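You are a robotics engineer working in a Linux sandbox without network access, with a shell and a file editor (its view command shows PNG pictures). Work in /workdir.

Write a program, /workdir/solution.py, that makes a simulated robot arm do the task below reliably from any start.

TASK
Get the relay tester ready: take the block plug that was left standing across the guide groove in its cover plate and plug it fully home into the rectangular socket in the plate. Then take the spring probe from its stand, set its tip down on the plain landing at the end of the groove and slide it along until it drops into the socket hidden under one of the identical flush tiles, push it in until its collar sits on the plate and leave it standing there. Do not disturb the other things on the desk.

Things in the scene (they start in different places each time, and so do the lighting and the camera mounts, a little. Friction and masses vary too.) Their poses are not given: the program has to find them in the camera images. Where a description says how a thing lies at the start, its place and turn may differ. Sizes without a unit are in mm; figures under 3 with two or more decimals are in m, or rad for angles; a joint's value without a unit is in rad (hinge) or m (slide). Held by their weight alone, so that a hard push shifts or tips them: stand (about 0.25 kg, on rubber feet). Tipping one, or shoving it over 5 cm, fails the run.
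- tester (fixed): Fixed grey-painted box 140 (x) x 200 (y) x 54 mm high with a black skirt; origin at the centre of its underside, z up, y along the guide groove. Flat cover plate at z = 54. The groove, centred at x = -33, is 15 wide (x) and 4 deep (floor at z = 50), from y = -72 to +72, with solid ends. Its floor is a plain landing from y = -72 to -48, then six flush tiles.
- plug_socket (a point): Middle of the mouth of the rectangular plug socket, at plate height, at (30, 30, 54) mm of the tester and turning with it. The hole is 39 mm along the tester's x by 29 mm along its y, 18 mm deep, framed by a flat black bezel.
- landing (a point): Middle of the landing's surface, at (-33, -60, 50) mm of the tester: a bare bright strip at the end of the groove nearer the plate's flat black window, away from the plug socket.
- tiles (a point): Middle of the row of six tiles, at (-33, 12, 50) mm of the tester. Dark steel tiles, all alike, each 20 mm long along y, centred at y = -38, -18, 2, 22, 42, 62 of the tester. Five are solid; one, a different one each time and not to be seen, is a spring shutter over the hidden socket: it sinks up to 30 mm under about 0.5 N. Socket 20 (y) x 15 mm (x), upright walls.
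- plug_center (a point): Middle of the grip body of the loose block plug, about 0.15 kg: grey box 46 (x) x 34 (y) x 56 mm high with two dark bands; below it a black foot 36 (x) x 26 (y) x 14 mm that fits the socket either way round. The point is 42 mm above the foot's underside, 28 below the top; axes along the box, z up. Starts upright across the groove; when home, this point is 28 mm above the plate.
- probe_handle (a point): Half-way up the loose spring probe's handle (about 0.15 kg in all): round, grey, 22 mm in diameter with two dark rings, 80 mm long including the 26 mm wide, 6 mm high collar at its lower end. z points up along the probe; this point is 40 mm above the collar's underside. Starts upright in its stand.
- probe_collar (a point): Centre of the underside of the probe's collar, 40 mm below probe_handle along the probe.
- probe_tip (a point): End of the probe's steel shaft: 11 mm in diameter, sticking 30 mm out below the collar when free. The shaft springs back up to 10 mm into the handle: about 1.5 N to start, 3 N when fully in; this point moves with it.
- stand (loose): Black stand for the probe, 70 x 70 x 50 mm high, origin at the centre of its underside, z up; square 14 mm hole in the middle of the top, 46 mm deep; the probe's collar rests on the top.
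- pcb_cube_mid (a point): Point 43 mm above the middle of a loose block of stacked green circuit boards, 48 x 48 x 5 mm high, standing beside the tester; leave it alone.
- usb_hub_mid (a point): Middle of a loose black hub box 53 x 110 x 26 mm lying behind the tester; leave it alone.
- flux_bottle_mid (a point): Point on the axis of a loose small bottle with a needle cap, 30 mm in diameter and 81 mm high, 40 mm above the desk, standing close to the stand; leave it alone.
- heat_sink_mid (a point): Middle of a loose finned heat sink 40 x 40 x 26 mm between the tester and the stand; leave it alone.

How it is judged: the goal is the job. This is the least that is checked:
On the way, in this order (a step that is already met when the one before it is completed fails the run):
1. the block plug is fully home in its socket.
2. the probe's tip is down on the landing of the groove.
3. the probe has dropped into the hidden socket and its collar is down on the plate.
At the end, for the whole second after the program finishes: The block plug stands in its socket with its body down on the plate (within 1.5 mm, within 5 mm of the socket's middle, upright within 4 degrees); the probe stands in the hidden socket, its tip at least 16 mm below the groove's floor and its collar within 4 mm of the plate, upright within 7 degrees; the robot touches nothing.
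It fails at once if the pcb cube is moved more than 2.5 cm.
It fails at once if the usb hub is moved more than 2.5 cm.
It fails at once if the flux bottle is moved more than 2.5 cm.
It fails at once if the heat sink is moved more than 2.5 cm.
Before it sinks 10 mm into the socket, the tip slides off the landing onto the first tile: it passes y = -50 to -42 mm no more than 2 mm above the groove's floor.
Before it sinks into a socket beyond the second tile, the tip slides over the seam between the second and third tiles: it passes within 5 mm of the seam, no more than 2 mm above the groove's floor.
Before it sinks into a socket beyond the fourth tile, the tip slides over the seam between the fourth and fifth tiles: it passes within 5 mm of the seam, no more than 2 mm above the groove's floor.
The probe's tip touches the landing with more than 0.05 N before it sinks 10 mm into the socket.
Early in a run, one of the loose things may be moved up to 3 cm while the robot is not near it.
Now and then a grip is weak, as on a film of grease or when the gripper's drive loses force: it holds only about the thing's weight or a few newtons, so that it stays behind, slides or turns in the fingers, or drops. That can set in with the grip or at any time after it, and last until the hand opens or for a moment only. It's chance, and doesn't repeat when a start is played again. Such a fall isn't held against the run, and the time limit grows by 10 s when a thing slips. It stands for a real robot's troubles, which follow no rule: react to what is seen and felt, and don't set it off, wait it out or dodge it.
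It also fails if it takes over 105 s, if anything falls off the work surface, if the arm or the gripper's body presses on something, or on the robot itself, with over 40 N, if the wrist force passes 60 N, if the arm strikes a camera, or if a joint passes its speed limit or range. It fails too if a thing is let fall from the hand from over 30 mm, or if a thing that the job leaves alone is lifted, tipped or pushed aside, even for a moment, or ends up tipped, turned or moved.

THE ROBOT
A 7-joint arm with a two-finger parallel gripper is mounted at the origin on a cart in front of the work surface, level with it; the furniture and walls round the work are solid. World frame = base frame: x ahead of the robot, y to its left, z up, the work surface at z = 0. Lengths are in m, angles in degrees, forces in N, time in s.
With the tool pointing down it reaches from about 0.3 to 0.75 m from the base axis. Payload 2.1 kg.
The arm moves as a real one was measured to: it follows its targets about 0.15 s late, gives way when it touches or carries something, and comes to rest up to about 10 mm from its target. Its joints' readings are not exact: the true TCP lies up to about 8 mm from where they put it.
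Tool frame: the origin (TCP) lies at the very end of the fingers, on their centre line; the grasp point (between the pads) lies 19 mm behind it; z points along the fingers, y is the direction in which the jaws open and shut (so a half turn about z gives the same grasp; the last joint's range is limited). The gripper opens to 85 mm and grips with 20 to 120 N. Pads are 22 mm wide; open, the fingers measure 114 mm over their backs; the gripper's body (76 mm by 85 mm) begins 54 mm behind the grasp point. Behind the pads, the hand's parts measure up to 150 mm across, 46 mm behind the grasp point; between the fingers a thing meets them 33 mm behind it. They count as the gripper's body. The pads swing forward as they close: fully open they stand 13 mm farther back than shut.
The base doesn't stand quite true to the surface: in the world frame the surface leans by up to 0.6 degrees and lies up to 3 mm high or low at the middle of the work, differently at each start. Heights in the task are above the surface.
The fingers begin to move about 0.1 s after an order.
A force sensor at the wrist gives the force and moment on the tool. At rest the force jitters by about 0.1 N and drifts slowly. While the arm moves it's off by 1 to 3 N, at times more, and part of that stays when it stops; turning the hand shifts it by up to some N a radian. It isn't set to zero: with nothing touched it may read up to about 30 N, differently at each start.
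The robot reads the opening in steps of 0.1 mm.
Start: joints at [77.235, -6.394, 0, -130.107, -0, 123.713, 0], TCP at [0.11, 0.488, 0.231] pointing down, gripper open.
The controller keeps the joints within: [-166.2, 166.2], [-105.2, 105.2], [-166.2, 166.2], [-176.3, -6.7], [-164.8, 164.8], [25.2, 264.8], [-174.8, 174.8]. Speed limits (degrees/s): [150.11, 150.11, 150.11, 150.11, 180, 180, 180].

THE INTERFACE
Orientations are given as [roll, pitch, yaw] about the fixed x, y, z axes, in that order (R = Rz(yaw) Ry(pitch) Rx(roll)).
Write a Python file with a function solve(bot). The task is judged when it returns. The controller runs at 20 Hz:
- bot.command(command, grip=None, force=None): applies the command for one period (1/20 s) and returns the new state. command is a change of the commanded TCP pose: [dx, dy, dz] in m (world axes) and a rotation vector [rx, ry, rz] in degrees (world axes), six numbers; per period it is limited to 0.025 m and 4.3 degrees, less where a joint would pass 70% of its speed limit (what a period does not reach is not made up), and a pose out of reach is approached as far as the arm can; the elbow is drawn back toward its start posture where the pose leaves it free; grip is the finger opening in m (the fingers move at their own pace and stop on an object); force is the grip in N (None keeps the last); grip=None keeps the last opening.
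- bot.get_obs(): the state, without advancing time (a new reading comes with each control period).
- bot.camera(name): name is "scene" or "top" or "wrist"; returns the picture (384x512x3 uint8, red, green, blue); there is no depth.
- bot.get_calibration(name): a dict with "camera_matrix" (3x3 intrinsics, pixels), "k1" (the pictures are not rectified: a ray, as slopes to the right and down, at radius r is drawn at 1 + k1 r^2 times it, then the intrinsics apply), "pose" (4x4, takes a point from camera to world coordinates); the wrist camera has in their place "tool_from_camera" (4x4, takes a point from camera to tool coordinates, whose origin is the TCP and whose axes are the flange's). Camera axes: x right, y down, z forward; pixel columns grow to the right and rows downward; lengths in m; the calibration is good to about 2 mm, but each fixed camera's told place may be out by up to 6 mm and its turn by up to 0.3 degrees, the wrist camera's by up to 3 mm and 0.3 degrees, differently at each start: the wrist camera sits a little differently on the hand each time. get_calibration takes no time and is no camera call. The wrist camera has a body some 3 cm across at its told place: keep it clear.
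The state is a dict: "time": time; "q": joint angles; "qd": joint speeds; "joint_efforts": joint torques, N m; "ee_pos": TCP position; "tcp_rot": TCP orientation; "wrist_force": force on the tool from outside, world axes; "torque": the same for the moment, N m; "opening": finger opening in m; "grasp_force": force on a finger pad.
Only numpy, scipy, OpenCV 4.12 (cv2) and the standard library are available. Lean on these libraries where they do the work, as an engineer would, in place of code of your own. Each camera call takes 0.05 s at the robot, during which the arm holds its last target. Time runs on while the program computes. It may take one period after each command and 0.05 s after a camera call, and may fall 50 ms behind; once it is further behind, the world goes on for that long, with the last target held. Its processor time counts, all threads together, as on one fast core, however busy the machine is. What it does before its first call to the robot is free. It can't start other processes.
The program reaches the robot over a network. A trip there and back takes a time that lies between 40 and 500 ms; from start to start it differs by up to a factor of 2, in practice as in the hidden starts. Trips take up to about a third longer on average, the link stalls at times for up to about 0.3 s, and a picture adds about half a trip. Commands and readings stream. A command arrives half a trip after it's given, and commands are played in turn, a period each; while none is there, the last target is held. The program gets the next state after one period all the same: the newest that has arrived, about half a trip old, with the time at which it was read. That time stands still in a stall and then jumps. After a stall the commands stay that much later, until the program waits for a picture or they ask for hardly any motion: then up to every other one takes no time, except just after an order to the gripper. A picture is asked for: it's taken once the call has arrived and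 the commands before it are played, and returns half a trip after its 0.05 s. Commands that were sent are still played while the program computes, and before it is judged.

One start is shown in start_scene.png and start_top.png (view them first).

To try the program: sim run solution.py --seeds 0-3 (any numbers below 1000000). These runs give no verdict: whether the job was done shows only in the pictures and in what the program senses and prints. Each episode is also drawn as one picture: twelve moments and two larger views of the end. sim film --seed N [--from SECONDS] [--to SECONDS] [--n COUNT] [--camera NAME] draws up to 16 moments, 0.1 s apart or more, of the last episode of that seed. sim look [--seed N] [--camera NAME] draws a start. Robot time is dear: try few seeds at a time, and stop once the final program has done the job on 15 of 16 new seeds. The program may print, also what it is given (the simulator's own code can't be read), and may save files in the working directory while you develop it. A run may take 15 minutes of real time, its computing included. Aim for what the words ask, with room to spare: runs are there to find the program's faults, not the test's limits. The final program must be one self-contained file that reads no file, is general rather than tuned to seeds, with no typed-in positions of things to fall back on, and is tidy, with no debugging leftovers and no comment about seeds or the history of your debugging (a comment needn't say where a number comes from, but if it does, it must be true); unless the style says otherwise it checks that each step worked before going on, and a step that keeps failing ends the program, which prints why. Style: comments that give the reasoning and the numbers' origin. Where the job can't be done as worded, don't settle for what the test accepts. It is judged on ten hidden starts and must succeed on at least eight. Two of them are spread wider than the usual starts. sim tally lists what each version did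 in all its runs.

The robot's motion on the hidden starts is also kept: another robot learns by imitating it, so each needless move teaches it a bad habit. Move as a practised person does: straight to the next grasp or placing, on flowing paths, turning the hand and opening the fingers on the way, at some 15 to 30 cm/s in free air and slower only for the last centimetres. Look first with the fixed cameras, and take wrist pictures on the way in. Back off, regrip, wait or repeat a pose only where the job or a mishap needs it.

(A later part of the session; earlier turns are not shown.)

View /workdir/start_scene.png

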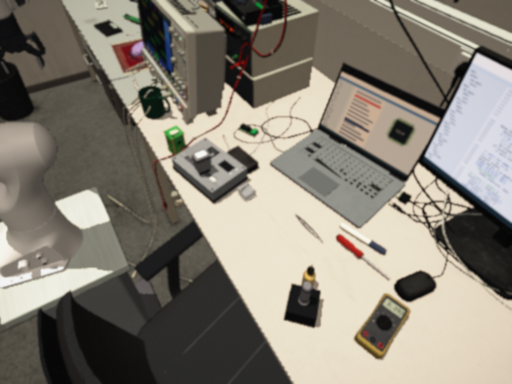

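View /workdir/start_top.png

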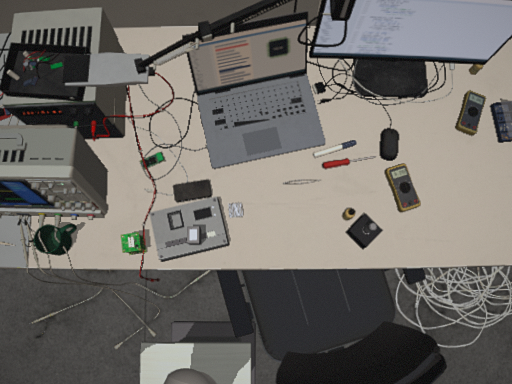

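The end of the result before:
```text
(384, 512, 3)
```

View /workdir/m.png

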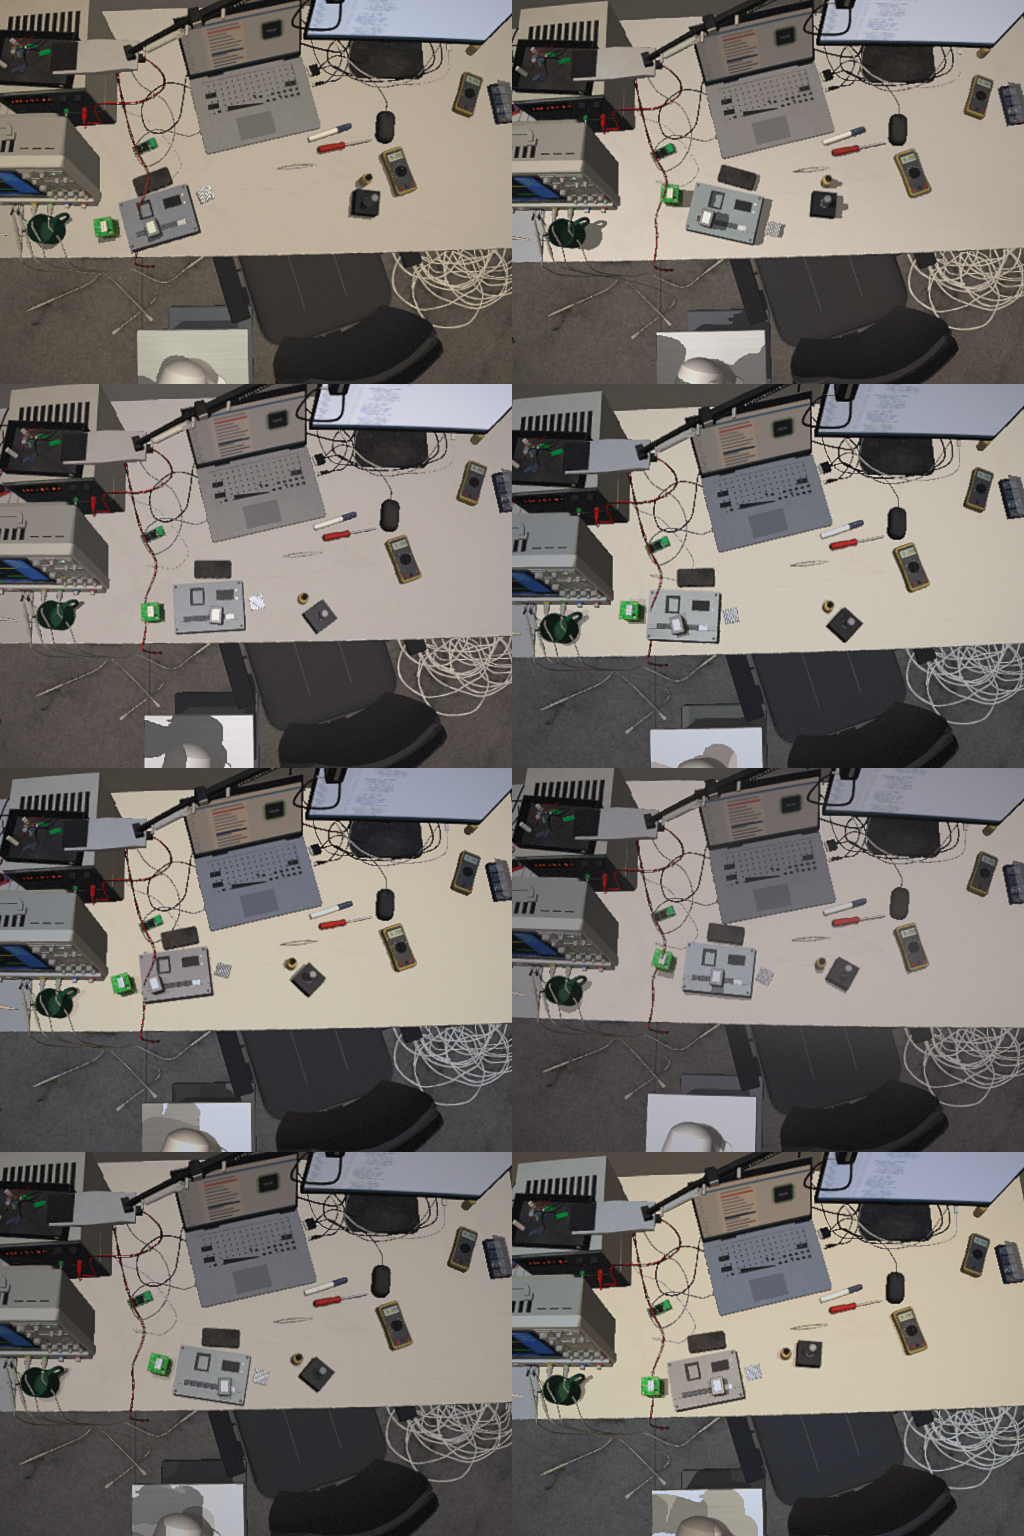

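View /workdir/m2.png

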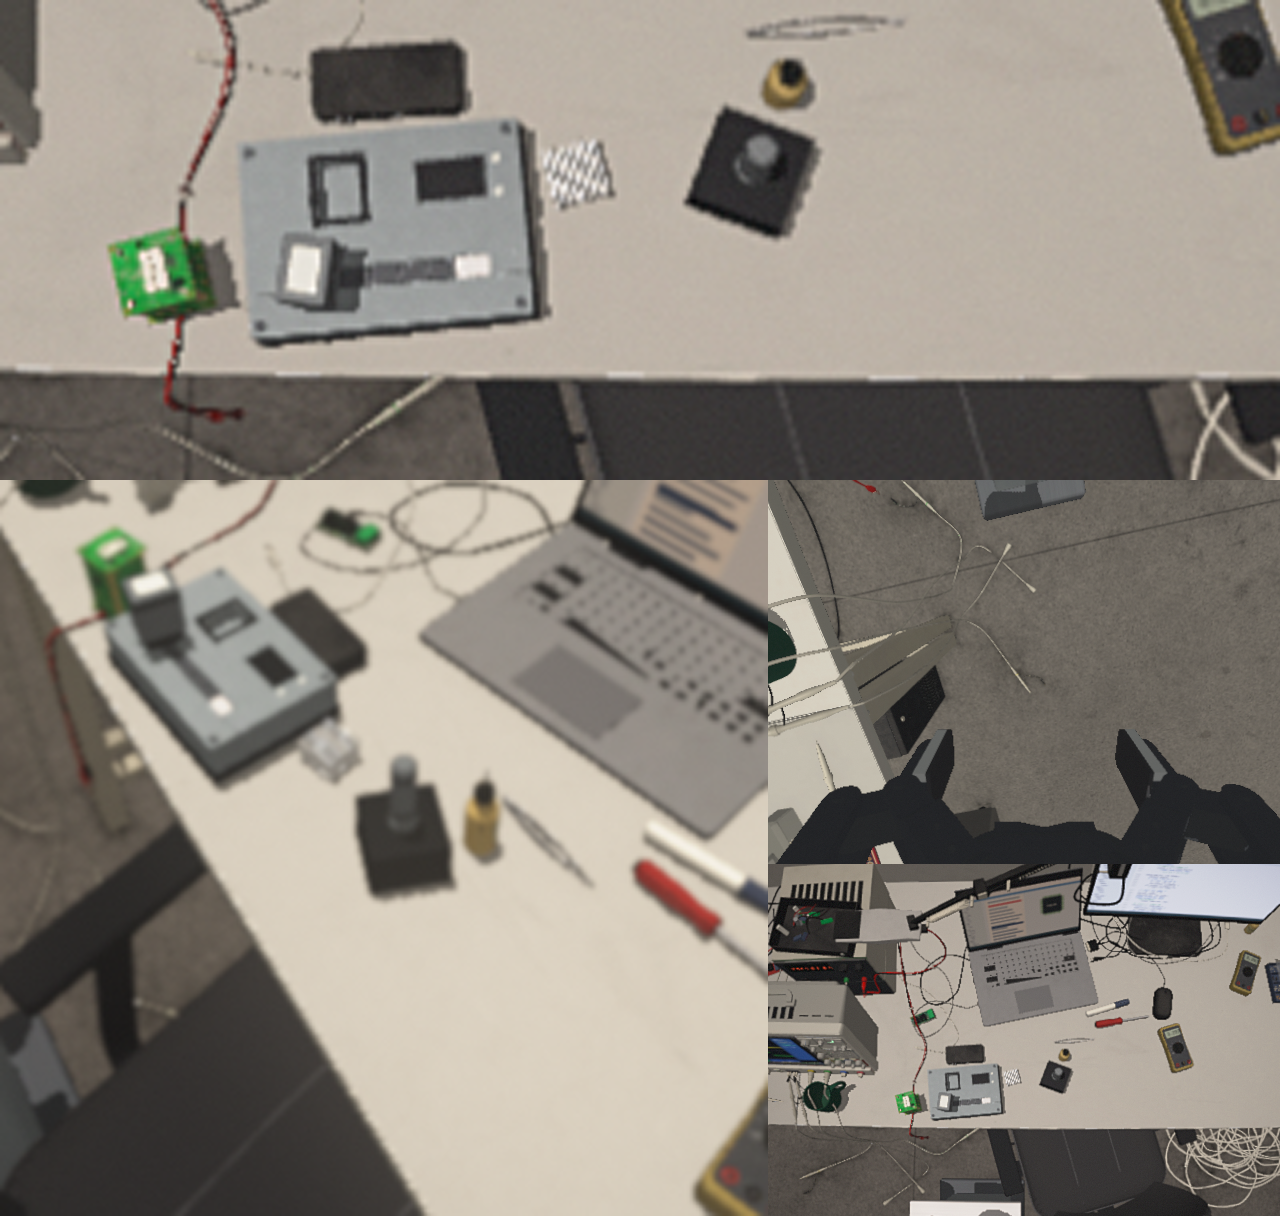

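```bash
cd /workdir; cat > g.py <<'E'
import numpy as np, cv2, pickle
from scipy.spatial.transform import Rotation as Rot
def proj(c,T,P):
    p=(P-T[:3,3])@T[:3,:3]; s=p[...,:2]/p[...,2:]
    s=s*(1+c['k1']*(s*s).sum(-1,keepdims=True)); K=c['camera_matrix']
    return s*[K[0,0],K[1,1]]+K[:2,2]
def ortho(im,c,T,z,x0,x1,y0,y1,r):
    X,Y=np.meshgrid(np.arange(x1,x0,-r),np.arange(y1,y0,-r),indexing='ij')
    uv=proj(c,T,np.stack([X,Y,X*0+z],-1)).astype('f4')
    return cv2.remap(im,uv[...,0],uv[...,1],cv2.INTER_CUBIC)
E
python3 -c "
from g import *
D=pickle.load(open('d/s_376388.pkl','rb'));c=D['top_c']
cv2.imwrite('m.png',ortho(D['top'],c,c['pose'],.054,.3,.7,-.6,.3,.001)[:,:,::-1])"
```

View /workdir/m.png

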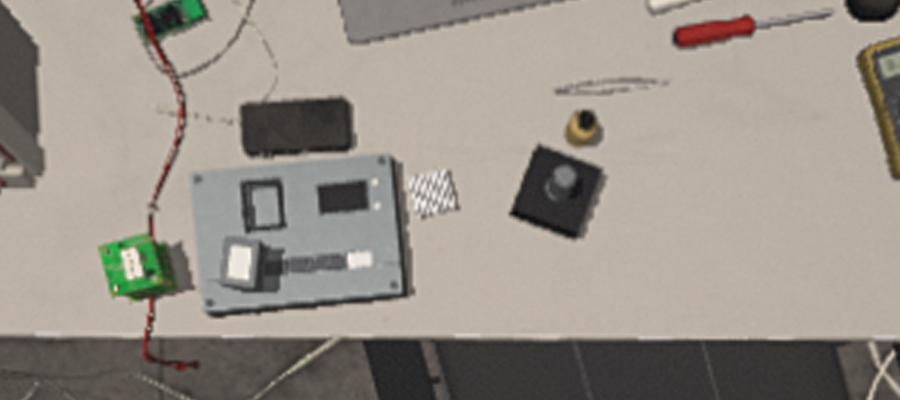

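```bash
cd /workdir; cat > p1.py <<'E'
import numpy as np, cv2, pickle
from scipy.spatial.transform import Rotation as Rot
def solve(bot):
    o=bot.get_obs(); L=[];P=[]
    S={'p':o['ee_pos'].copy(),'y':o['tcp_rot'][2]}
    def step(p,y,**k):
        o=bot.command([*(p-S['p']),0,0,y-S['y']],**k);S['p']=p;S['y']=y;L.append((p,y,o));return o
    def mv(p,y,T,**k):
        p0,y0=S['p'],S['y'];n=int(T*20)
        for i in range(1,n+1):
            s=i/n;s=s**3*(10-15*s+6*s*s);step(p0+(np.array(p)-p0)*s,y0+(y-y0)*s,**k)
    def hold(T,**k):
        for i in range(int(T*20)):step(S['p'],S['y'],**k)
    def pic():
        a=bot.get_obs();im=bot.camera('wrist');b=bot.get_obs();P.append((im,b,len(L)));print(a['time'],b['time'],S['p'],b['ee_pos']-S['p'],b['tcp_rot'],b['wrist_force'],b['opening'])
    mv([.44,.04,.22],5,2.6);pic();hold(.6);pic()
    mv([.435,.048,.15],5,.8);pic();hold(.6);pic()
    mv([.49,.03,.15],5,.8,grip=.034);hold(.6);pic()
    mv([.44,-.057,.13],5,1,grip=.022);hold(.6);pic()
    mv([.44,-.057,.18],5,.6,grip=.0);hold(.3);pic()
    mv([.50,-.258,.20],5,1.3,grip=.06);pic();hold(.6);pic()
    mv([.508,-.258,.15],5,.7);hold(.6);pic()
    pickle.dump((L,P,bot.get_calibration('wrist')),open('d/survey.pkl','wb'))
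E
sim run p1.py --seeds 0; python3 -c "
from g import *
L,P,c=pickle.load(open('d/survey.pkl','rb'))
cv2.imwrite('m.png',np.vstack([np.hstack([P[i][0] for i in r]) for r in ((1,3,4),(5,6,8),(9,0,2))])[:,:,::-1])
np.set_printoptions(precision=2,suppress=True,linewidth=200)
for p,y,o in L[::3]:print('%.3f'%o['time'],p*1e3,(o['ee_pos']-p)*1e3,o['tcp_rot'],o['wrist_force'],o['opening'])
"; python3 -c "import matplotlib"
```

View /workdir/m.png

```text
seed 0: ran (17.82 s)
  peaks (forces smoothed over 0.04 s; joint_speed as a share of its limit): {'wrist_N': 1.26, 'joint_speed': 0.27}
  printed:
    2.4667 2.9417 [0.44 0.04 0.22] [-0.00531492 -0.00194102  0.00016085] [179.58121742   0.59193259   6.16374073] [  5.66907963   5.71657509 -12.44441191] 0.085386
    3.5417 4.0167 [0.44 0.04 0.22] [-0.00560501 -0.00176283  0.00081494] [179.36028492   0.61518926   5.19384923] [  5.35085416   5.61852889 -12.31658381] 0.085386
    4.825 5.3167 [0.435 0.048 0.15 ] [-0.00377177 -0.0019131  -0.00123576] [179.0613368    1.18457415   4.6958024 ] [  5.57643398   5.35256618 -12.44378422] 0.085386
    5.9 6.4083 [0.435 0.048 0.15 ] [-0.00329966 -0.00193154 -0.00050052] [179.10102138   1.0718472    4.68090383] [  5.5692344    5.50750031 -12.3691749 ] 0.085386
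    7.8 8.2833 [0.49 0.03 0.15] [-0.00212153 -0.00190039 -0.00081937] [1.79082259e+02 8.82433851e-03 4.67311510e+00] [  5.51604145   5.47185821 -12.31072094] 0.034048
    9.8667 10.375 [ 0.44  -0.057  0.13 ] [-0.00047088  0.00075722 -0.00283149] [-179.94331413    1.55928541    4.35110948] [  5.67545977   5.32505503 -12.24998852] 0.021945000000000003
    11.2667 11.75 [ 0.44  -0.057  0.18 ] [ 0.00395457  0.00170002 -0.00083801] [-179.95298103   -0.73189755    4.39458545] [  5.7013145    5.3254768  -12.27443008] 0.0
    13.05 13.525 [ 0.5   -0.258  0.2  ] [-0.00048088 -0.002604   -0.00115481] [178.51466196  -0.46579994   4.5236669 ] [  5.46862014   5.58550632 -12.38029617] 0.059983
    14.1333 14.5833 [ 0.5   -0.258  0.2  ] [ 2.36510271e-06 -1.04640554e-03 -1.21009518e-03] [178.76817959  -0.46274147   4.63136373] [  5.52735512   5.47140253 -12.26657236] 0.059983
    15.8917 16.3833 [ 0.508 -0.258  0.15 ] [-0.00424479  0.00083322 -0.00208934] [179.80580343   1.31875258   4.8127873 ] [  5.3690846    5.46908767 -12.22691181] 0.059983
seed 0 drawn, picture: /workdir/pics/film_2_0.png
1 run
0.000 [110.4  487.23 231.24] [-0.02  0.03  0.  ] [180.     0.02  77.23] [  3.76   7.32 -12.26] 0.085386
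0.075 [111.71 485.45 231.2 ] [-1.34  1.81  0.03] [180.     0.02  77.24] [  3.77   7.34 -12.34] 0.085386
0.208 [116.89 478.44 231.02] [-6.47  8.83  0.21] [180.     0.02  77.23] [  3.77   7.34 -12.23] 0.085386
0.358 [127.58 463.92 230.65] [-17.18  23.35   0.58] [-180.      0.02   77.23] [  3.78   7.19 -12.26] 0.085386
0.508 [144.5  440.96 230.08] [-33.11  45.5    0.55] [-179.99    0.1    77.1 ] [  3.15   7.71 -12.15] 0.085386
0.667 [167.54 409.7  229.29] [-50.43  72.39  -1.37] [-179.93    0.45   76.33] [  3.09   8.27 -11.98] 0.085386
0.808 [195.93 371.18 228.32] [-67.49  99.8   -2.8 ] [-179.82    0.84   74.61] [  2.45   7.99 -12.74] 0.085386
0.958 [228.39 327.13 227.22] [-81.87 122.42  -2.29] [-179.56    1.1    71.21] [  2.68   7.37 -12.63] 0.085386
1.125 [263.32 279.74 226.03] [-89.47 134.76  -1.12] [-179.39    1.26   65.8 ] [  3.68   8.5  -12.4 ] 0.085386
1.267 [298.87 231.5  224.81] [-96.34 145.43  -0.43] [-179.41    1.27   60.06] [  3.59   7.87 -12.41] 0.085386
1.408 [333.17 184.96 223.64] [-98.72 149.23  -0.11] [-179.41    1.12   53.5 ] [  4.1    8.4  -13.05] 0.085386
1.567 [364.44 142.52 222.58] [-92.73 140.15   0.18] [-179.34    0.77   45.55] [  4.21   7.05 -12.23] 0.085386
1.692 [391.17 106.26 221.67] [-90.57 134.66   0.71] [-179.26    0.49   39.1 ] [  5.27   6.14 -12.84] 0.085386
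1.867 [412.22  77.7  220.95] [-75.02 106.35   0.75] [-179.15    0.36   30.32] [  6.72   5.95 -12.45] 0.085386
2.008 [427.04  57.59 220.44] [-66.88  84.61   1.93] [-178.88    0.23   23.83] [  6.1    5.05 -12.35] 0.085386
2.158 [435.77  45.74 220.14] [-53.32  60.03   4.9 ] [-178.64    0.01   17.8 ] [  4.76   5.4  -12.46] 0.085386
2.325 [439.42  40.79 220.02] [-34.27  33.27   4.41] [-179.13   -0.02   12.7 ] [  5.85   6.09 -11.62] 0.085386
2.467 [440.  40. 220.] [-20.09  14.55   2.27] [-179.95    0.16    9.7 ] [  5.79   5.51 -12.25] 0.085386
3.108 [440.  40. 220.] [-5.31 -1.71  0.41] [179.55   0.57   6.14] [  5.71   5.76 -12.36] 0.085386
3.233 [440.  40. 220.] [-5.3 -2.   0.4] [179.55   0.57   6.1 ] [  5.59   5.4  -12.5 ] 0.085386
3.408 [440.  40. 220.] [-5.29 -1.94  0.55] [179.56   0.56   6.03] [  5.37   5.38 -12.34] 0.085386
3.542 [440.  40. 220.] [-5.33 -1.69  0.84] [179.55   0.54   5.85] [  5.52   5.5  -12.46] 0.085386
4.175 [439.76  40.39 216.59] [-5.4  -2.34  4.11] [179.33   0.63   5.14] [  5.47   5.49 -12.33] 0.085386
4.325 [438.62  42.2  200.74] [-4.26 -4.23 19.96] [179.33   0.64   5.12] [  5.5    5.51 -12.45] 0.085386
4.467 [436.92  44.93 176.88] [-2.58 -6.89 43.78] [179.33   0.64   5.07] [  5.43   5.58 -12.4 ] 0.085386
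4.608 [435.52  47.17 157.25] [-1.16 -8.44 60.44] [179.31   0.76   4.93] [  5.82   5.48 -11.16] 0.085386
4.775 [435.01  47.98 150.16] [-2.69 -6.65 48.28] [179.27   1.03   4.83] [  5.05   4.83 -11.93] 0.085386
5.417 [435.  48. 150.] [-3.49 -2.21 -1.13] [179.07   1.14   4.67] [  5.49   5.49 -12.46] 0.085386
5.567 [435.  48. 150.] [-3.48 -2.2  -1.12] [179.07   1.13   4.68] [  5.44   5.34 -12.23] 0.085386
5.725 [435.  48. 150.] [-3.46 -2.1  -1.1 ] [179.07   1.13   4.68] [  5.55   5.38 -12.22] 0.085386
5.875 [435.  48. 150.] [-3.46 -1.97 -0.99] [179.08   1.12   4.68] [  5.52   5.36 -12.18] 0.085386
6.508 [435.88  47.71 150.  ] [-4.19 -1.69 -0.5 ] [179.1    1.07   4.68] [  5.43   5.41 -12.35] 0.085386
6.642 [444.9   44.76 150.  ] [-13.19   1.22  -0.47] [179.09   1.07   4.68] [  5.57   5.43 -12.3 ] 0.085386
6.808 [462.5  39.  150. ] [-30.79   6.99  -0.47] [179.1    1.07   4.68] [  5.63   5.41 -12.49] 0.08299200000000001
6.950 [480.1   33.24 150.  ] [-47.82  12.4   -0.23] [179.14   0.97   4.69] [  5.17   5.73 -12.42] 0.06384000000000001
7.108 [489.12  30.29 150.  ] [-49.3   11.79   3.19] [179.29   0.39   4.64] [  4.56   6.08 -11.96] 0.040033
7.258 [490.  30. 150.] [-33.17   5.61   6.24] [179.36  -0.19   4.57] [  5.12   5.9  -12.18] 0.034048
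7.408 [490.  30. 150.] [-14.91  -0.36   4.74] [179.29  -0.32   4.53] [  5.6    5.74 -11.85] 0.034048
7.525 [490.  30. 150.] [-5.96 -2.64  1.48] [179.19  -0.15   4.55] [  6.26   5.46 -12.42] 0.034048
7.692 [490.  30. 150.] [-2.43 -2.03 -1.09] [179.11   0.04   4.66] [  5.69   5.66 -12.46] 0.034048
8.325 [489.94  29.9  149.98] [-2.05 -1.79 -0.78] [179.08   0.01   4.67] [  5.57   5.34 -12.24] 0.034048
8.475 [487.1   24.96 148.84] [0.81 3.08 0.36] [179.08   0.     4.66] [  5.54   5.43 -12.18] 0.034048
8.633 [478.24   9.54 145.3 ] [ 9.65 18.52  3.9 ] [179.08   0.01   4.67] [  5.57   5.43 -12.35] 0.034048
8.758 [465.  -13.5 140. ] [22.9  41.43  9.2 ] [179.08   0.01   4.66] [  5.75   5.76 -12.27] 0.023408
8.925 [451.76 -36.54 134.7 ] [35.63 59.9  13.88] [179.08   0.1    4.62] [  5.48   6.16 -11.4 ] 0.021945000000000003
9.083 [442.9  -51.96 131.16] [36.38 59.03 10.57] [179.14   1.09   4.45] [  5.22   5.57 -11.67] 0.021945000000000003
9.225 [440.06 -56.9  130.02] [26.37 40.98  3.83] [179.39   2.08   4.2 ] [  5.49   5.41 -13.47] 0.021945000000000003
9.358 [440. -57. 130.] [14.13 19.48 -0.81] [179.74   2.25   3.98] [  5.64   5.2  -12.41] 0.021945000000000003
9.525 [440. -57. 130.] [ 2.67  3.21 -3.29] [-179.91    2.      3.97] [  5.13   4.76 -12.71] 0.021945000000000003
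9.675 [440. -57. 130.] [-0.8   0.23 -3.34] [-179.82    1.72    4.13] [  5.44   4.93 -12.22] 0.021945000000000003
9.825 [440. -57. 130.] [-0.62  0.67 -2.99] [-179.83    1.57    4.23] [  5.77   5.29 -12.4 ] 0.021945000000000003
10.467 [440.   -57.   131.77] [-0.49  0.71 -4.6 ] [-179.95    1.56    4.36] [  5.7    5.44 -12.21] 0.021945000000000003
10.625 [440.   -57.   147.33] [ -0.52   0.69 -20.18] [-179.95    1.57    4.36] [  5.6    5.37 -12.24] 0.021945000000000003
10.783 [440.   -57.   169.51] [ -0.53   0.67 -42.38] [-179.95    1.57    4.35] [  5.61   5.28 -12.32] 0.018487
10.942 [440.   -57.   179.75] [  0.6    0.74 -50.23] [-180.      1.26    4.37] [  5.62   5.1  -13.66] 0.000133
11.075 [440. -57. 180.] [  5.97   0.85 -37.75] [179.91  -0.02   4.4 ] [  5.75   5.45 -13.85] 0.0
11.225 [440. -57. 180.] [  8.07   1.34 -14.85] [-179.98   -0.76    4.4 ] [  5.8    5.74 -11.6 ] 0.0
11.867 [440.24 -57.81 180.08] [ 3.71  2.42 -0.9 ] [-179.97   -0.73    4.38] [  5.56   5.39 -12.27] 0.0
12.000 [443.13 -67.49 181.04] [ 0.81 12.05 -1.86] [-179.97   -0.73    4.38] [  5.71   5.47 -12.3 ] 0.0
12.167 [450.4  -91.85 183.47] [-6.45 36.4  -4.28] [-179.97   -0.73    4.38] [  5.7    5.47 -12.37] 0.001463
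12.308 [ 461.48 -128.96  187.16] [-17.67  72.41  -7.96] [-179.99   -0.73    4.34] [  5.73   6.02 -12.2 ] 0.022078
12.467 [ 474.31 -171.94  191.44] [-30.24 105.52 -10.96] [179.96  -0.9    4.27] [  4.69   7.49 -12.23] 0.045752
12.608 [ 486.25 -211.93  195.42] [-36.13 121.62  -9.7 ] [179.81  -1.6    4.09] [  4.72   7.82 -12.  ] 0.059983
12.767 [ 494.94 -241.06  198.31] [-34.24 107.96  -6.54] [179.47  -2.11   3.88] [  4.52   5.64 -11.79] 0.059983
12.917 [ 499.23 -255.42  199.74] [-27.24  76.02  -3.57] [178.8   -2.04   3.92] [  5.58   4.74 -12.54] 0.059983
13.050 [ 500. -258.  200.] [-18.12  42.08  -1.29] [178.31  -1.7    4.04] [  5.7    4.13 -11.83] 0.059983
13.692 [ 500. -258.  200.] [-0.2  -1.41 -0.96] [178.58  -0.39   4.64] [  5.63   5.56 -12.18] 0.059983
13.833 [ 500. -258.  200.] [-0.33 -1.49 -0.98] [178.59  -0.37   4.62] [  5.37   5.32 -12.3 ] 0.059983
13.992 [ 500. -258.  200.] [-0.39 -1.57 -1.01] [178.6   -0.37   4.61] [  5.46   5.39 -12.1 ] 0.059983
14.133 [ 500. -258.  200.] [-0.3  -1.38 -1.09] [178.63  -0.39   4.62] [  5.52   5.48 -12.26] 0.059983
14.750 [ 500.56 -258.    196.53] [-0.54 -1.04  2.29] [178.79  -0.48   4.62] [  5.43   5.33 -12.23] 0.059983
14.900 [ 502.94 -258.    181.61] [-2.88 -1.04 17.21] [178.78  -0.48   4.63] [  5.4    5.33 -12.23] 0.059983
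15.058 [ 506.03 -258.    162.32] [-5.98 -0.99 36.44] [178.79  -0.48   4.63] [  5.44   5.5  -12.17] 0.059983
15.217 [ 507.81 -258.    151.16] [-8.03 -0.45 45.49] [178.91  -0.3    4.67] [  5.61   5.39 -11.47] 0.059983
15.367 [ 508. -258.  150.] [-10.45   1.44  34.19] [179.42   0.81   4.76] [  5.62   5.01 -11.69] 0.059983
15.517 [ 508. -258.  150.] [-8.88  2.08 13.44] [179.67   1.49   4.82] [  4.96   5.46 -12.53] 0.059983
15.667 [ 508. -258.  150.] [-6.48  1.54 -1.51] [179.68   1.68   4.87] [  6.36   5.44 -13.58] 0.059983
15.817 [ 508. -258.  150.] [-5.4   0.74 -2.71] [179.64   1.54   4.83] [  5.4    5.59 -12.13] 0.059983
Traceback (most recent call last):
  File "<string>", line 1, in <module>
    import matplotlib
ModuleNotFoundError: No module named 'matplotlib'
```

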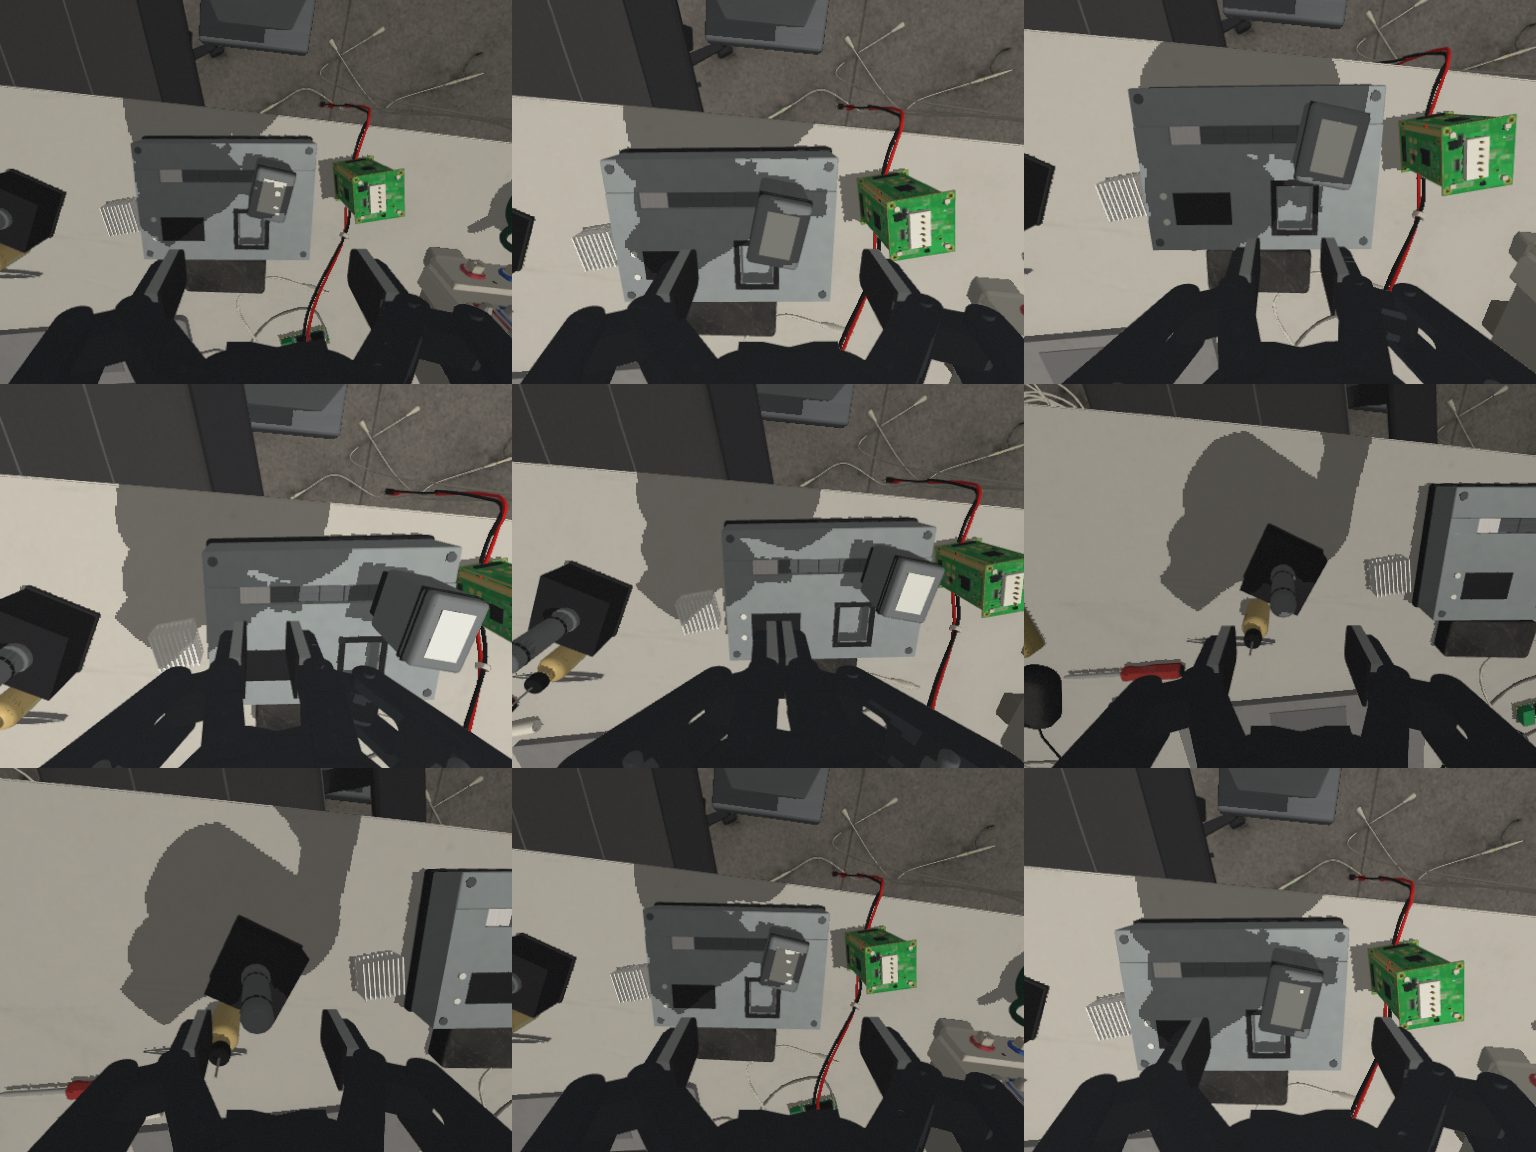

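```bash
cd /workdir; python3 -c "
from g import *
L,P,c=pickle.load(open('d/survey.pkl','rb'))
def z(i,x,y,w,h,f): return cv2.resize((255*(P[i][0][y:y+h,x:x+w]/255.)**.6).astype('u1'),None,fx=f,fy=f,interpolation=cv2.INTER_CUBIC)
a=z(4,90,70,300,200,4); b=np.hstack([z(9,170,130,150,180,4),z(5,350,140,150,180,4)])
cv2.imwrite('m.png',np.vstack([a,b])[:,:,::-1])
"
```

View /workdir/m.png

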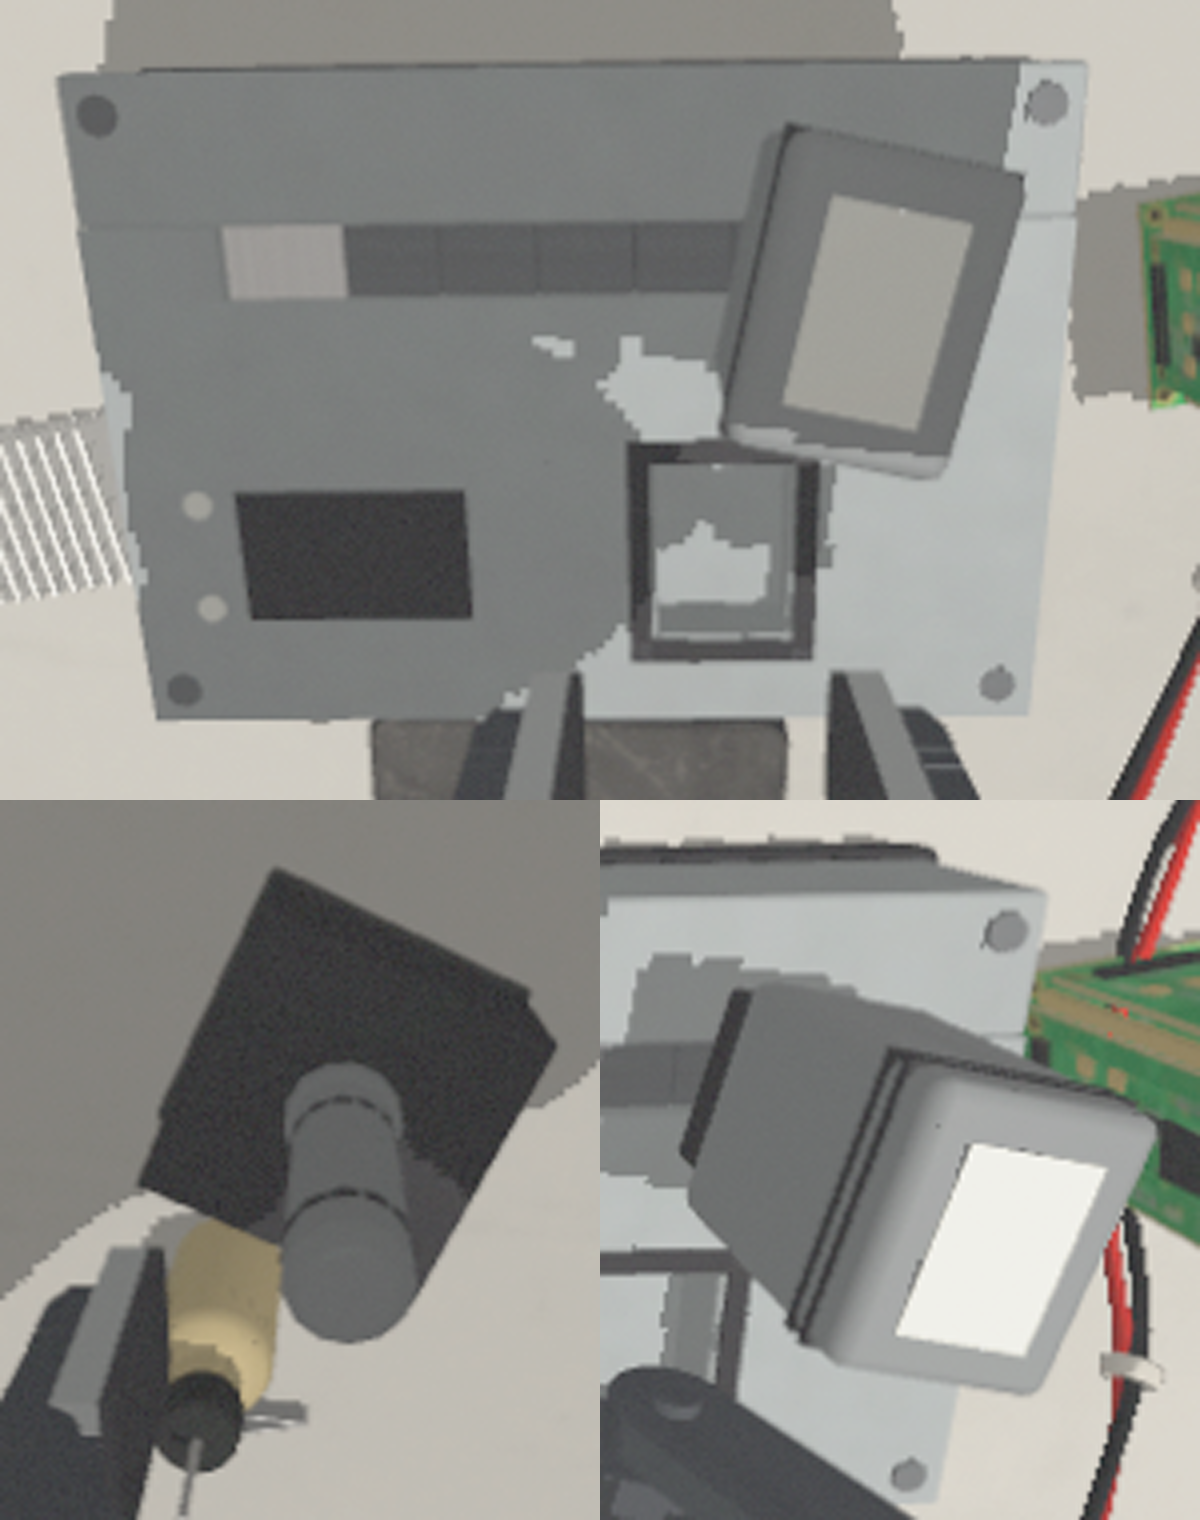

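```bash
cd /workdir; cat > g2.py <<'E'
from g import *
from scipy.optimize import least_squares
from scipy.ndimage import map_coordinates
np.set_printoptions(precision=2,suppress=True,linewidth=200)
def pose(p,R):
    T=np.eye(4);T[:3,:3]=R;T[:3,3]=p;return T
def tool(o): return pose(o['ee_pos'],Rot.from_euler('xyz',o['tcp_rot'],degrees=True).as_matrix())
def rect(cx,cy,z,sx,sy,pol,step=.004):
    C=np.array([[-1,-1],[1,-1],[1,1],[-1,1]])*[sx/2,sy/2]+[cx,cy];out=[]
    for a,b in zip(C,np.roll(C,-1,0)):
        l=np.linalg.norm(b-a);t=(b-a)/l
        for s in np.linspace(.002,l-.002,max(3,int(l/step))): out.append([*(a+s*t),z,t[1],-t[0],0,pol])
    return np.array(out)
def fit(im,c,Tc,T,M,sig,ranges=(12,6,3,2)):
    g=cv2.GaussianBlur(im.astype('f4').mean(2),(0,0),.7)
    def mk(x): return pose(T[:3,3]+x[:3],Rot.from_rotvec(x[3:]).as_matrix()@T[:3,:3])
    def pr(x,P): A=mk(x);return proj(c,Tc,P@A[:3,:3].T+A[:3,3])
    x=np.zeros(6)
    for r in ranges:
        u=pr(x,M[:,:3]);t=pr(x,M[:,:3]+1e-4*np.cross([0,0,1],M[:,3:6]))-u;t/=np.linalg.norm(t,axis=1)[:,None]
        n=np.c_[t[:,1],-t[:,0]];n*=np.sign(((pr(x,M[:,:3]+1e-4*M[:,3:6])-u)*n).sum(1))[:,None]
        s=np.arange(-r-1,r+1.01,.25);q=u[:,None]+s[:,None]*n[:,None]
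        v=map_coordinates(g,[q[...,1],q[...,0]],order=3,mode='nearest');d=(v[:,4:]-v[:,:-4]);s=s[2:-2]
        d=np.where(M[:,6:]==0,abs(d),d*M[:,6:]);k=d.argmax(1);i=np.arange(len(k))
        ok=(d[i,k]>3)&(k>0)&(k<len(s)-1)&(u>0).all(1)&(u<[511,383]).all(1);tg=u+s[k][:,None]*n
        f=lambda x:np.r_[((pr(x,M[ok,:3])-tg[ok])*n[ok]).sum(1),x/sig*.3]
        x=least_squares(f,x,loss='cauchy',f_scale=r/6,x_scale=sig).x
    e=np.full(len(M),np.nan);e[ok]=f(x)[:-6]
    return mk(x),e
def show(T): return np.r_[T[:3,3]*1e3,Rot.from_matrix(T[:3,:3]).as_euler('xyz',degrees=True)]
E
cat > a1.py <<'E'
from g2 import *
L,P,c=pickle.load(open('d/survey.pkl','rb'))
M=np.vstack([rect(0,0,.054,.14,.2,0),rect(.03,.03,.054,.039,.029,-1)])
T0=pose([.467,.003,0],Rot.from_euler('z',5,degrees=True).as_matrix())
ims=[]
for im,o,_ in P[:7]:
    Tc=tool(o)@c['tool_from_camera']
    T,e=fit(im,c,Tc,T0,M,np.array([.01,.01,.005,.01,.01,.1]))
    print(show(T),np.nanmedian(abs(e)),(abs(e)<.7).mean())
    ims.append(ortho(im,c,np.linalg.inv(T)@Tc,.054,-.08,.08,-.11,.11,.0002))
cv2.imwrite('m.png',(255*(np.vstack([ims[4],ims[6]])/255.)**.6).astype('u1')[:,:,::-1])
E
python3 a1.py
```

View /workdir/m.png

```text
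[470.7   -1.34  14.45  -0.09  -9.67   5.03] 0.23402740323298432 0.5445544554455446
[470.59  -1.95  13.96  -0.26 -10.29   5.1 ] 0.2225346319153294 0.5396039603960396
[468.98   0.05  11.25  -0.68  -7.97   5.25] 0.23684825654171512 0.5
[467.64   0.44  13.55  -0.44  -8.39   5.35] 0.2385573904003923 0.48514851485148514
[469.21   1.37   9.5   -0.51  -1.69   5.2 ] 0.23674586500915068 0.693069306930693
[459.85  -3.86  15.25  -6.06  -1.61   4.86] 0.27954251431411764 0.36633663366336633
[469.98  -1.16   9.79   1.28 -10.43   5.42] 0.40619652936072276 0.45544554455445546
```

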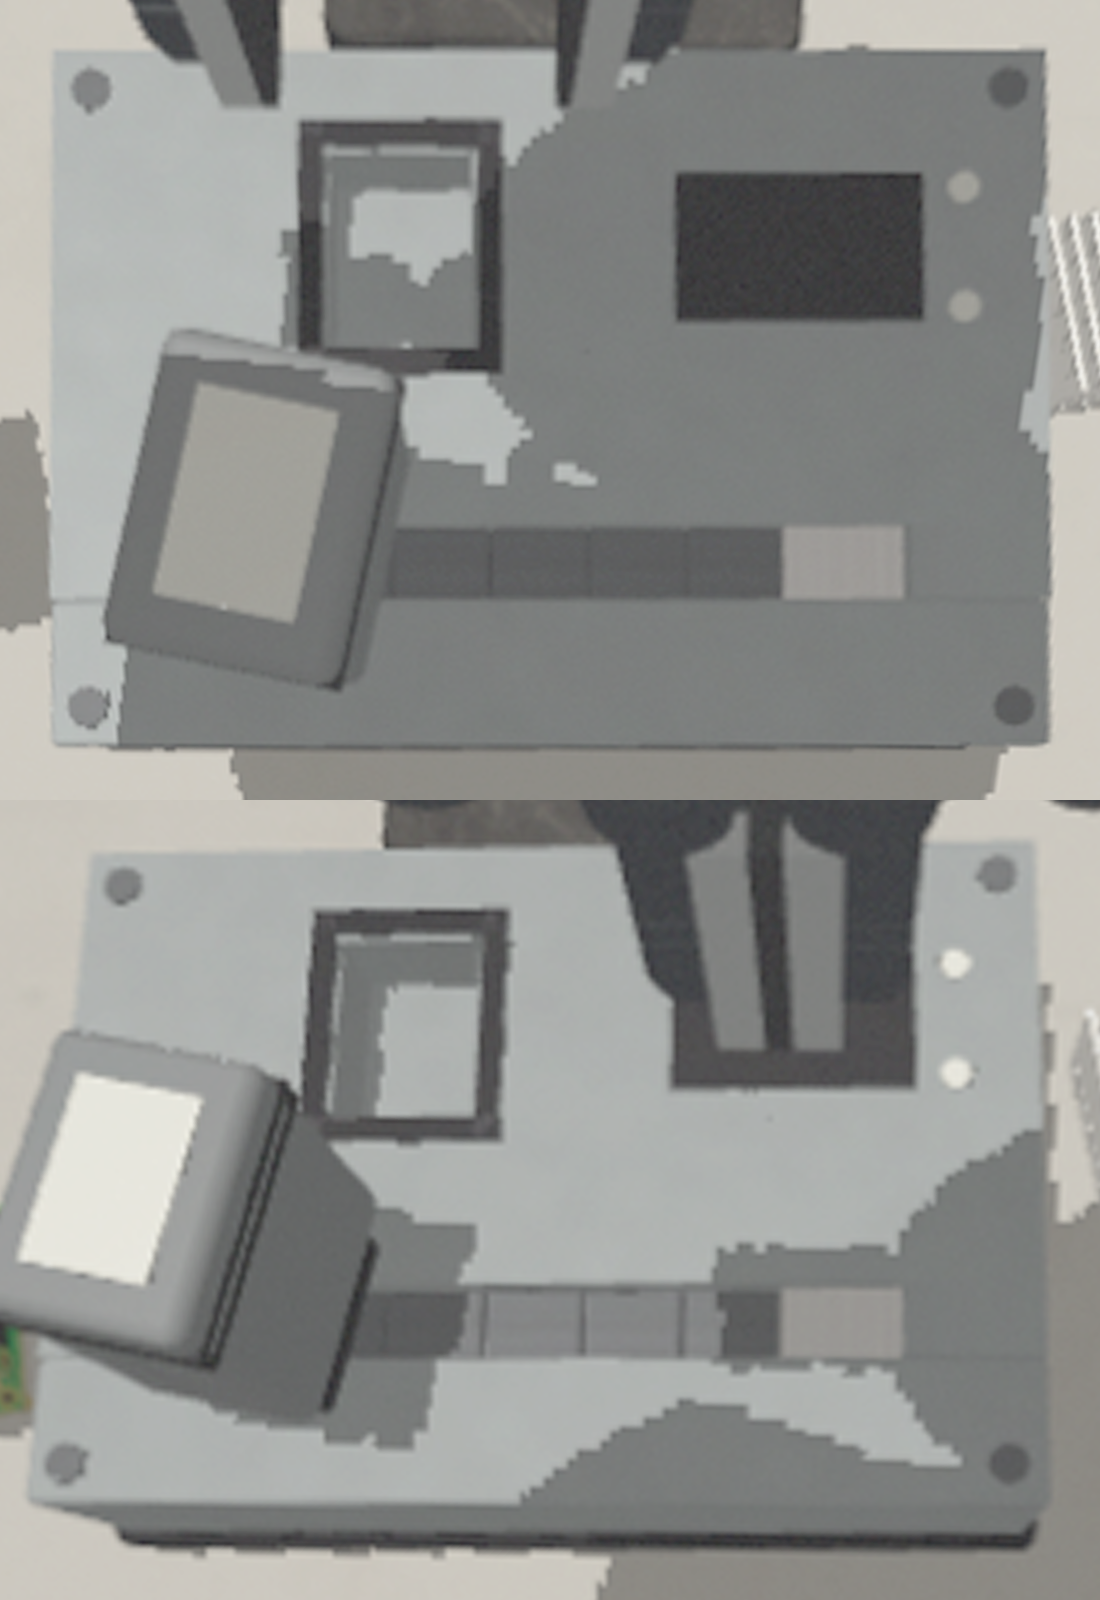

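```bash
cd /workdir; cat > a1.py <<'E'
from g2 import *
L,P,c=pickle.load(open('d/survey.pkl','rb'))
def circ(cx,cy,z,r,pol):
    a=np.arange(8)*np.pi/4;return np.c_[cx+r*np.cos(a),cy+r*np.sin(a),a*0+z,np.cos(a),np.sin(a),a*0,a*0+pol]
o=rect(0,0,.054,.14,.2,0);o=o[o[:,3]>-.5]
parts=dict(outer=o,bo=rect(.03,.03,.0545,.051,.041,1,.002),bi=rect(.03,.03,.0545,.041,.031,-1,.002),win=rect(.03,-.05,.0545,.03,.05,1,.002),land=rect(-.033,-.06,.05,.015,.024,-1,.002))
M=np.vstack(list(parts.values())+[circ(a*.062,b*.092,.055,.004,1) for a in(-1,1) for b in (-1,1)])
T0=pose([.470,.001,0.008],Rot.from_euler('z',5,degrees=True).as_matrix())
ims=[];E=[]
for im,o,_ in P[:7]:
    Tc=tool(o)@c['tool_from_camera']
    T,e=fit(im,c,Tc,T0,M,np.array([.01,.01,.005,.01,.01,.1]),(8,4,3,2))
    print(show(T),np.nanmedian(abs(e)),(abs(e)<.7).mean())
    E.append(e)
    ims.append(ortho(im,c,np.linalg.inv(T)@Tc,.054,-.08,.08,-.11,.11,.0002))
    # label
    Tp=T@pose([-.031,.052,.054],Rot.from_euler('z',-12,degrees=True).as_matrix())
    Tp,e=fit(im,c,Tc,Tp,rect(0,0,.0703,.032,.02,-1,.002),np.array([.01,.01,.0001,.0001,.0001,.1]),(14,8,4,2))
    ML=rect(0,0,.0703,.032,.02,-1,.002)
    print('    plug',show(np.linalg.inv(T)@Tp),np.array([np.nanmedian(e[ML[:,3:5]@d>.5]) for d in([1,0],[-1,0],[0,1],[0,-1])]))
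E=np.array(E);i=0
for k,m in parts.items():
    e=E[:,i:i+len(m)];i+=len(m)
    print(k,np.array([np.nanmedian(e[:,m[:,3:5]@d>.5]) for d in([1,0],[-1,0],[0,1],[0,-1])]))
cv2.imwrite('m.png',(255*(np.vstack([ims[4],ims[6]])/255.)**.6).astype('u1')[:,:,::-1])
E
python3 a1.py 2>&1 | grep -v -i warn
cat > a2.py <<'E'
from g2 import *
L,P,c=pickle.load(open('d/survey.pkl','rb'))
DH=[(0,.333,0),(0,0,-90),(0,.316,90),(.0825,0,90),(-.0825,.384,-90),(0,0,90),(.088,0,90)]
def fk(q):
    T=np.eye(4);Z=[];O=[]
    for (a,d,al),t in zip(DH,q):
        T=T@pose([a,0,0],Rot.from_euler('x',al,degrees=True).as_matrix())@pose([0,0,d],Rot.from_euler('z',t,degrees=True).as_matrix());Z.append(T[:3,2]);O.append(T[:3,3])
    return T,np.array(Z),np.array(O)
print(show(np.linalg.inv(fk(L[0][2]['q'])[0])@tool(L[0][2])))
for im,o,n in P:
    p,y,_=L[n-1];T,Z,O=fk(o['q']);J=np.vstack([np.cross(Z,o['ee_pos']-O).T,Z.T])
    e=np.r_[p-o['ee_pos'],(Rot.from_euler('xyz',[180,0,y],degrees=True)*Rot.from_euler('xyz',o['tcp_rot'],degrees=True).inv()).as_rotvec()]
    dq=np.linalg.pinv(J)@e
    K=J.T@np.diag([400,400,400,15,15,15])@J+np.diag([40,30,50,25,35,25,10])
    print(np.degrees(dq),K@dq,o['joint_efforts'],o['qd'])
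E
python3 a2.py
```

```text
  print('    plug',show(np.linalg.inv(T)@Tp),np.array([np.nanmedian(e[ML[:,3:5]@d>.5]) for d in([1,0],[-1,0],[0,1],[0,-1])]))
  return np.nanmean(a, axis, out=out, keepdims=keepdims)
[470.35  -0.84   9.72  -0.37  -0.88   4.81] 0.2185897093944566 0.8411214953271028
    plug [-32.97  48.72  54.01  -0.     0.   -12.1 ] [ 0.1   2.16 -0.03  0.02]
[469.85  -1.58   9.43  -0.45  -1.11   4.93] 0.06325363966939622 0.8364485981308412
    plug [-30.71  48.34  53.97  -0.     0.   -12.04] [ 2.18  0.06 -0.19 -0.04]
[471.72   0.83   6.42  -0.45  -1.2    5.18] 0.24611841109447502 0.705607476635514
    plug [-30.92  48.11  53.98  -0.     0.   -12.1 ] [ 2.41  0.08 -0.03 -0.01]
[469.33   0.9    9.95  -0.4   -0.92   5.25] 0.24577898346152352 0.7149532710280374
    plug [-30.96  48.15  53.99  -0.     0.   -12.14] [  nan  0.04 -0.09 -0.03]
[469.21   1.44   9.07  -0.48  -0.71   5.24] 0.16016959426472344 0.8855140186915887
    plug [-31.39  48.09  53.99  -0.     0.   -12.1 ] [  nan  0.08 -0.   -0.01]
[469.76  -0.07   8.01  -0.65  -0.89   5.36] 0.240148397908317 0.5186915887850467
    plug [-30.4   48.58  53.96  -0.01   0.   -12.36] [  nan  0.03  0.02 -0.01]
[469.63  -1.31   7.82  -0.55  -0.82   5.24] 0.22994747458735615 0.7663551401869159
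    plug [-30.72  48.78  53.95  -0.     0.   -12.25] [2.38 0.11 0.01 0.02]
outer [-0.01   nan  0.01 -0.01]
bo [-0.25  0.   -0.02 -0.02]
bi [ 0.25  0.25 -0.02 -0.03]
win [-0.01  0.01  0.01  0.24]
land [ 0.01  0.82 -0.28 -0.23]
[ -0.   -0.  280.4   0.    0.   -0. ]
[ 0.04  0.57 -0.1   0.35  0.64  0.84  0.71] [-0.02 -0.11 -0.14  1.25  0.71  1.15  0.43] [ -1.16 -18.05   3.2   23.44   1.6    3.21   0.33] [-3.53  0.21  4.43  0.01  1.19  0.03 -0.04]
[ 0.16  0.61 -0.34  0.31  0.78  0.98 -0.44] [ 0.28 -0.01 -0.18  1.15  0.68  1.23 -0.03] [ -1.07 -18.68   2.73  23.34   1.61   3.29  -0.15] [-3.22  0.41  3.17 -0.02  0.71 -0.03 -0.06]
[ 0.12 -0.31 -0.35 -0.41  0.99  1.38 -1.22] [ 0.42 -1.04  0.    1.13  0.76  1.43 -0.29] [ -1.09 -23.07   1.53  21.13   1.49   3.37  -0.34] [-2.02 -0.16  1.56  0.05  0.28  0.54 -0.55]
[ 0.13 -0.21 -0.34 -0.42  1.01  1.36 -1.22] [ 0.45 -0.8   0.02  0.89  0.77  1.31 -0.29] [ -1.1  -22.97   1.35  20.94   1.49   3.27  -0.36] [-1.39 -0.09  1.39 -0.01  0.14  0.03 -0.34]
[-0.03  0.26 -0.11  0.47  1.39 -0.19 -1.48] [ 0.41 -0.24  0.33  0.78  1.04  0.2  -0.34] [ -1.16 -27.93   0.7   21.9    1.5    2.53  -0.36] [-1.3  -0.03  1.3   0.    0.07 -0.1  -0.01]
[-0.08 -1.2  -0.15 -1.27  0.01  1.63 -0.86] [-0.01 -1.57 -0.07  0.4  -0.12  1.27 -0.32] [ -1.18 -26.44   0.9   19.52   0.59   3.32  -0.37] [-1.57  0.04  1.67 -0.1   0.05 -0.03 -0.01]
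[-0.08 -0.25 -0.11  0.08 -0.3  -1.04 -0.59] [-0.29  0.15 -0.29 -0.71 -0.44 -1.03 -0.26] [ -1.2  -22.48   1.04  21.3    0.48   1.72  -0.33] [-1.07 -0.04  1.02 -0.05  0.03 -0.18  0.04]
[-0.25  0.58  0.09  1.24  1.44 -1.86 -1.51] [ 0.52  0.3   0.81  0.32  1.18 -1.16 -0.39] [ -1.27 -32.88  -0.03  23.65   1.55   1.75  -0.34] [-0.01  0.28  1.17  1.05 -0.04 -2.03  0.03]
[-0.26  0.53  0.02  1.15  1.14 -1.67 -1.29] [ 0.13  0.25  0.35  0.37  0.86 -1.01 -0.32] [ -1.33 -33.15  -0.05  23.72   1.27   1.73  -0.35] [-2.16 -0.05  2.1   0.13 -0.04  0.06 -0.02]
[-0.33 -0.19  0.15 -0.16  1.07  0.99 -1.08] [ 0.09 -1.18  0.48  1.35  0.86  1.24 -0.24] [ -1.39 -37.08  -0.07  22.67   1.22   3.29  -0.23] [-1.25 -0.07  1.04 -0.05  0.05  0.03 -0.03]
```

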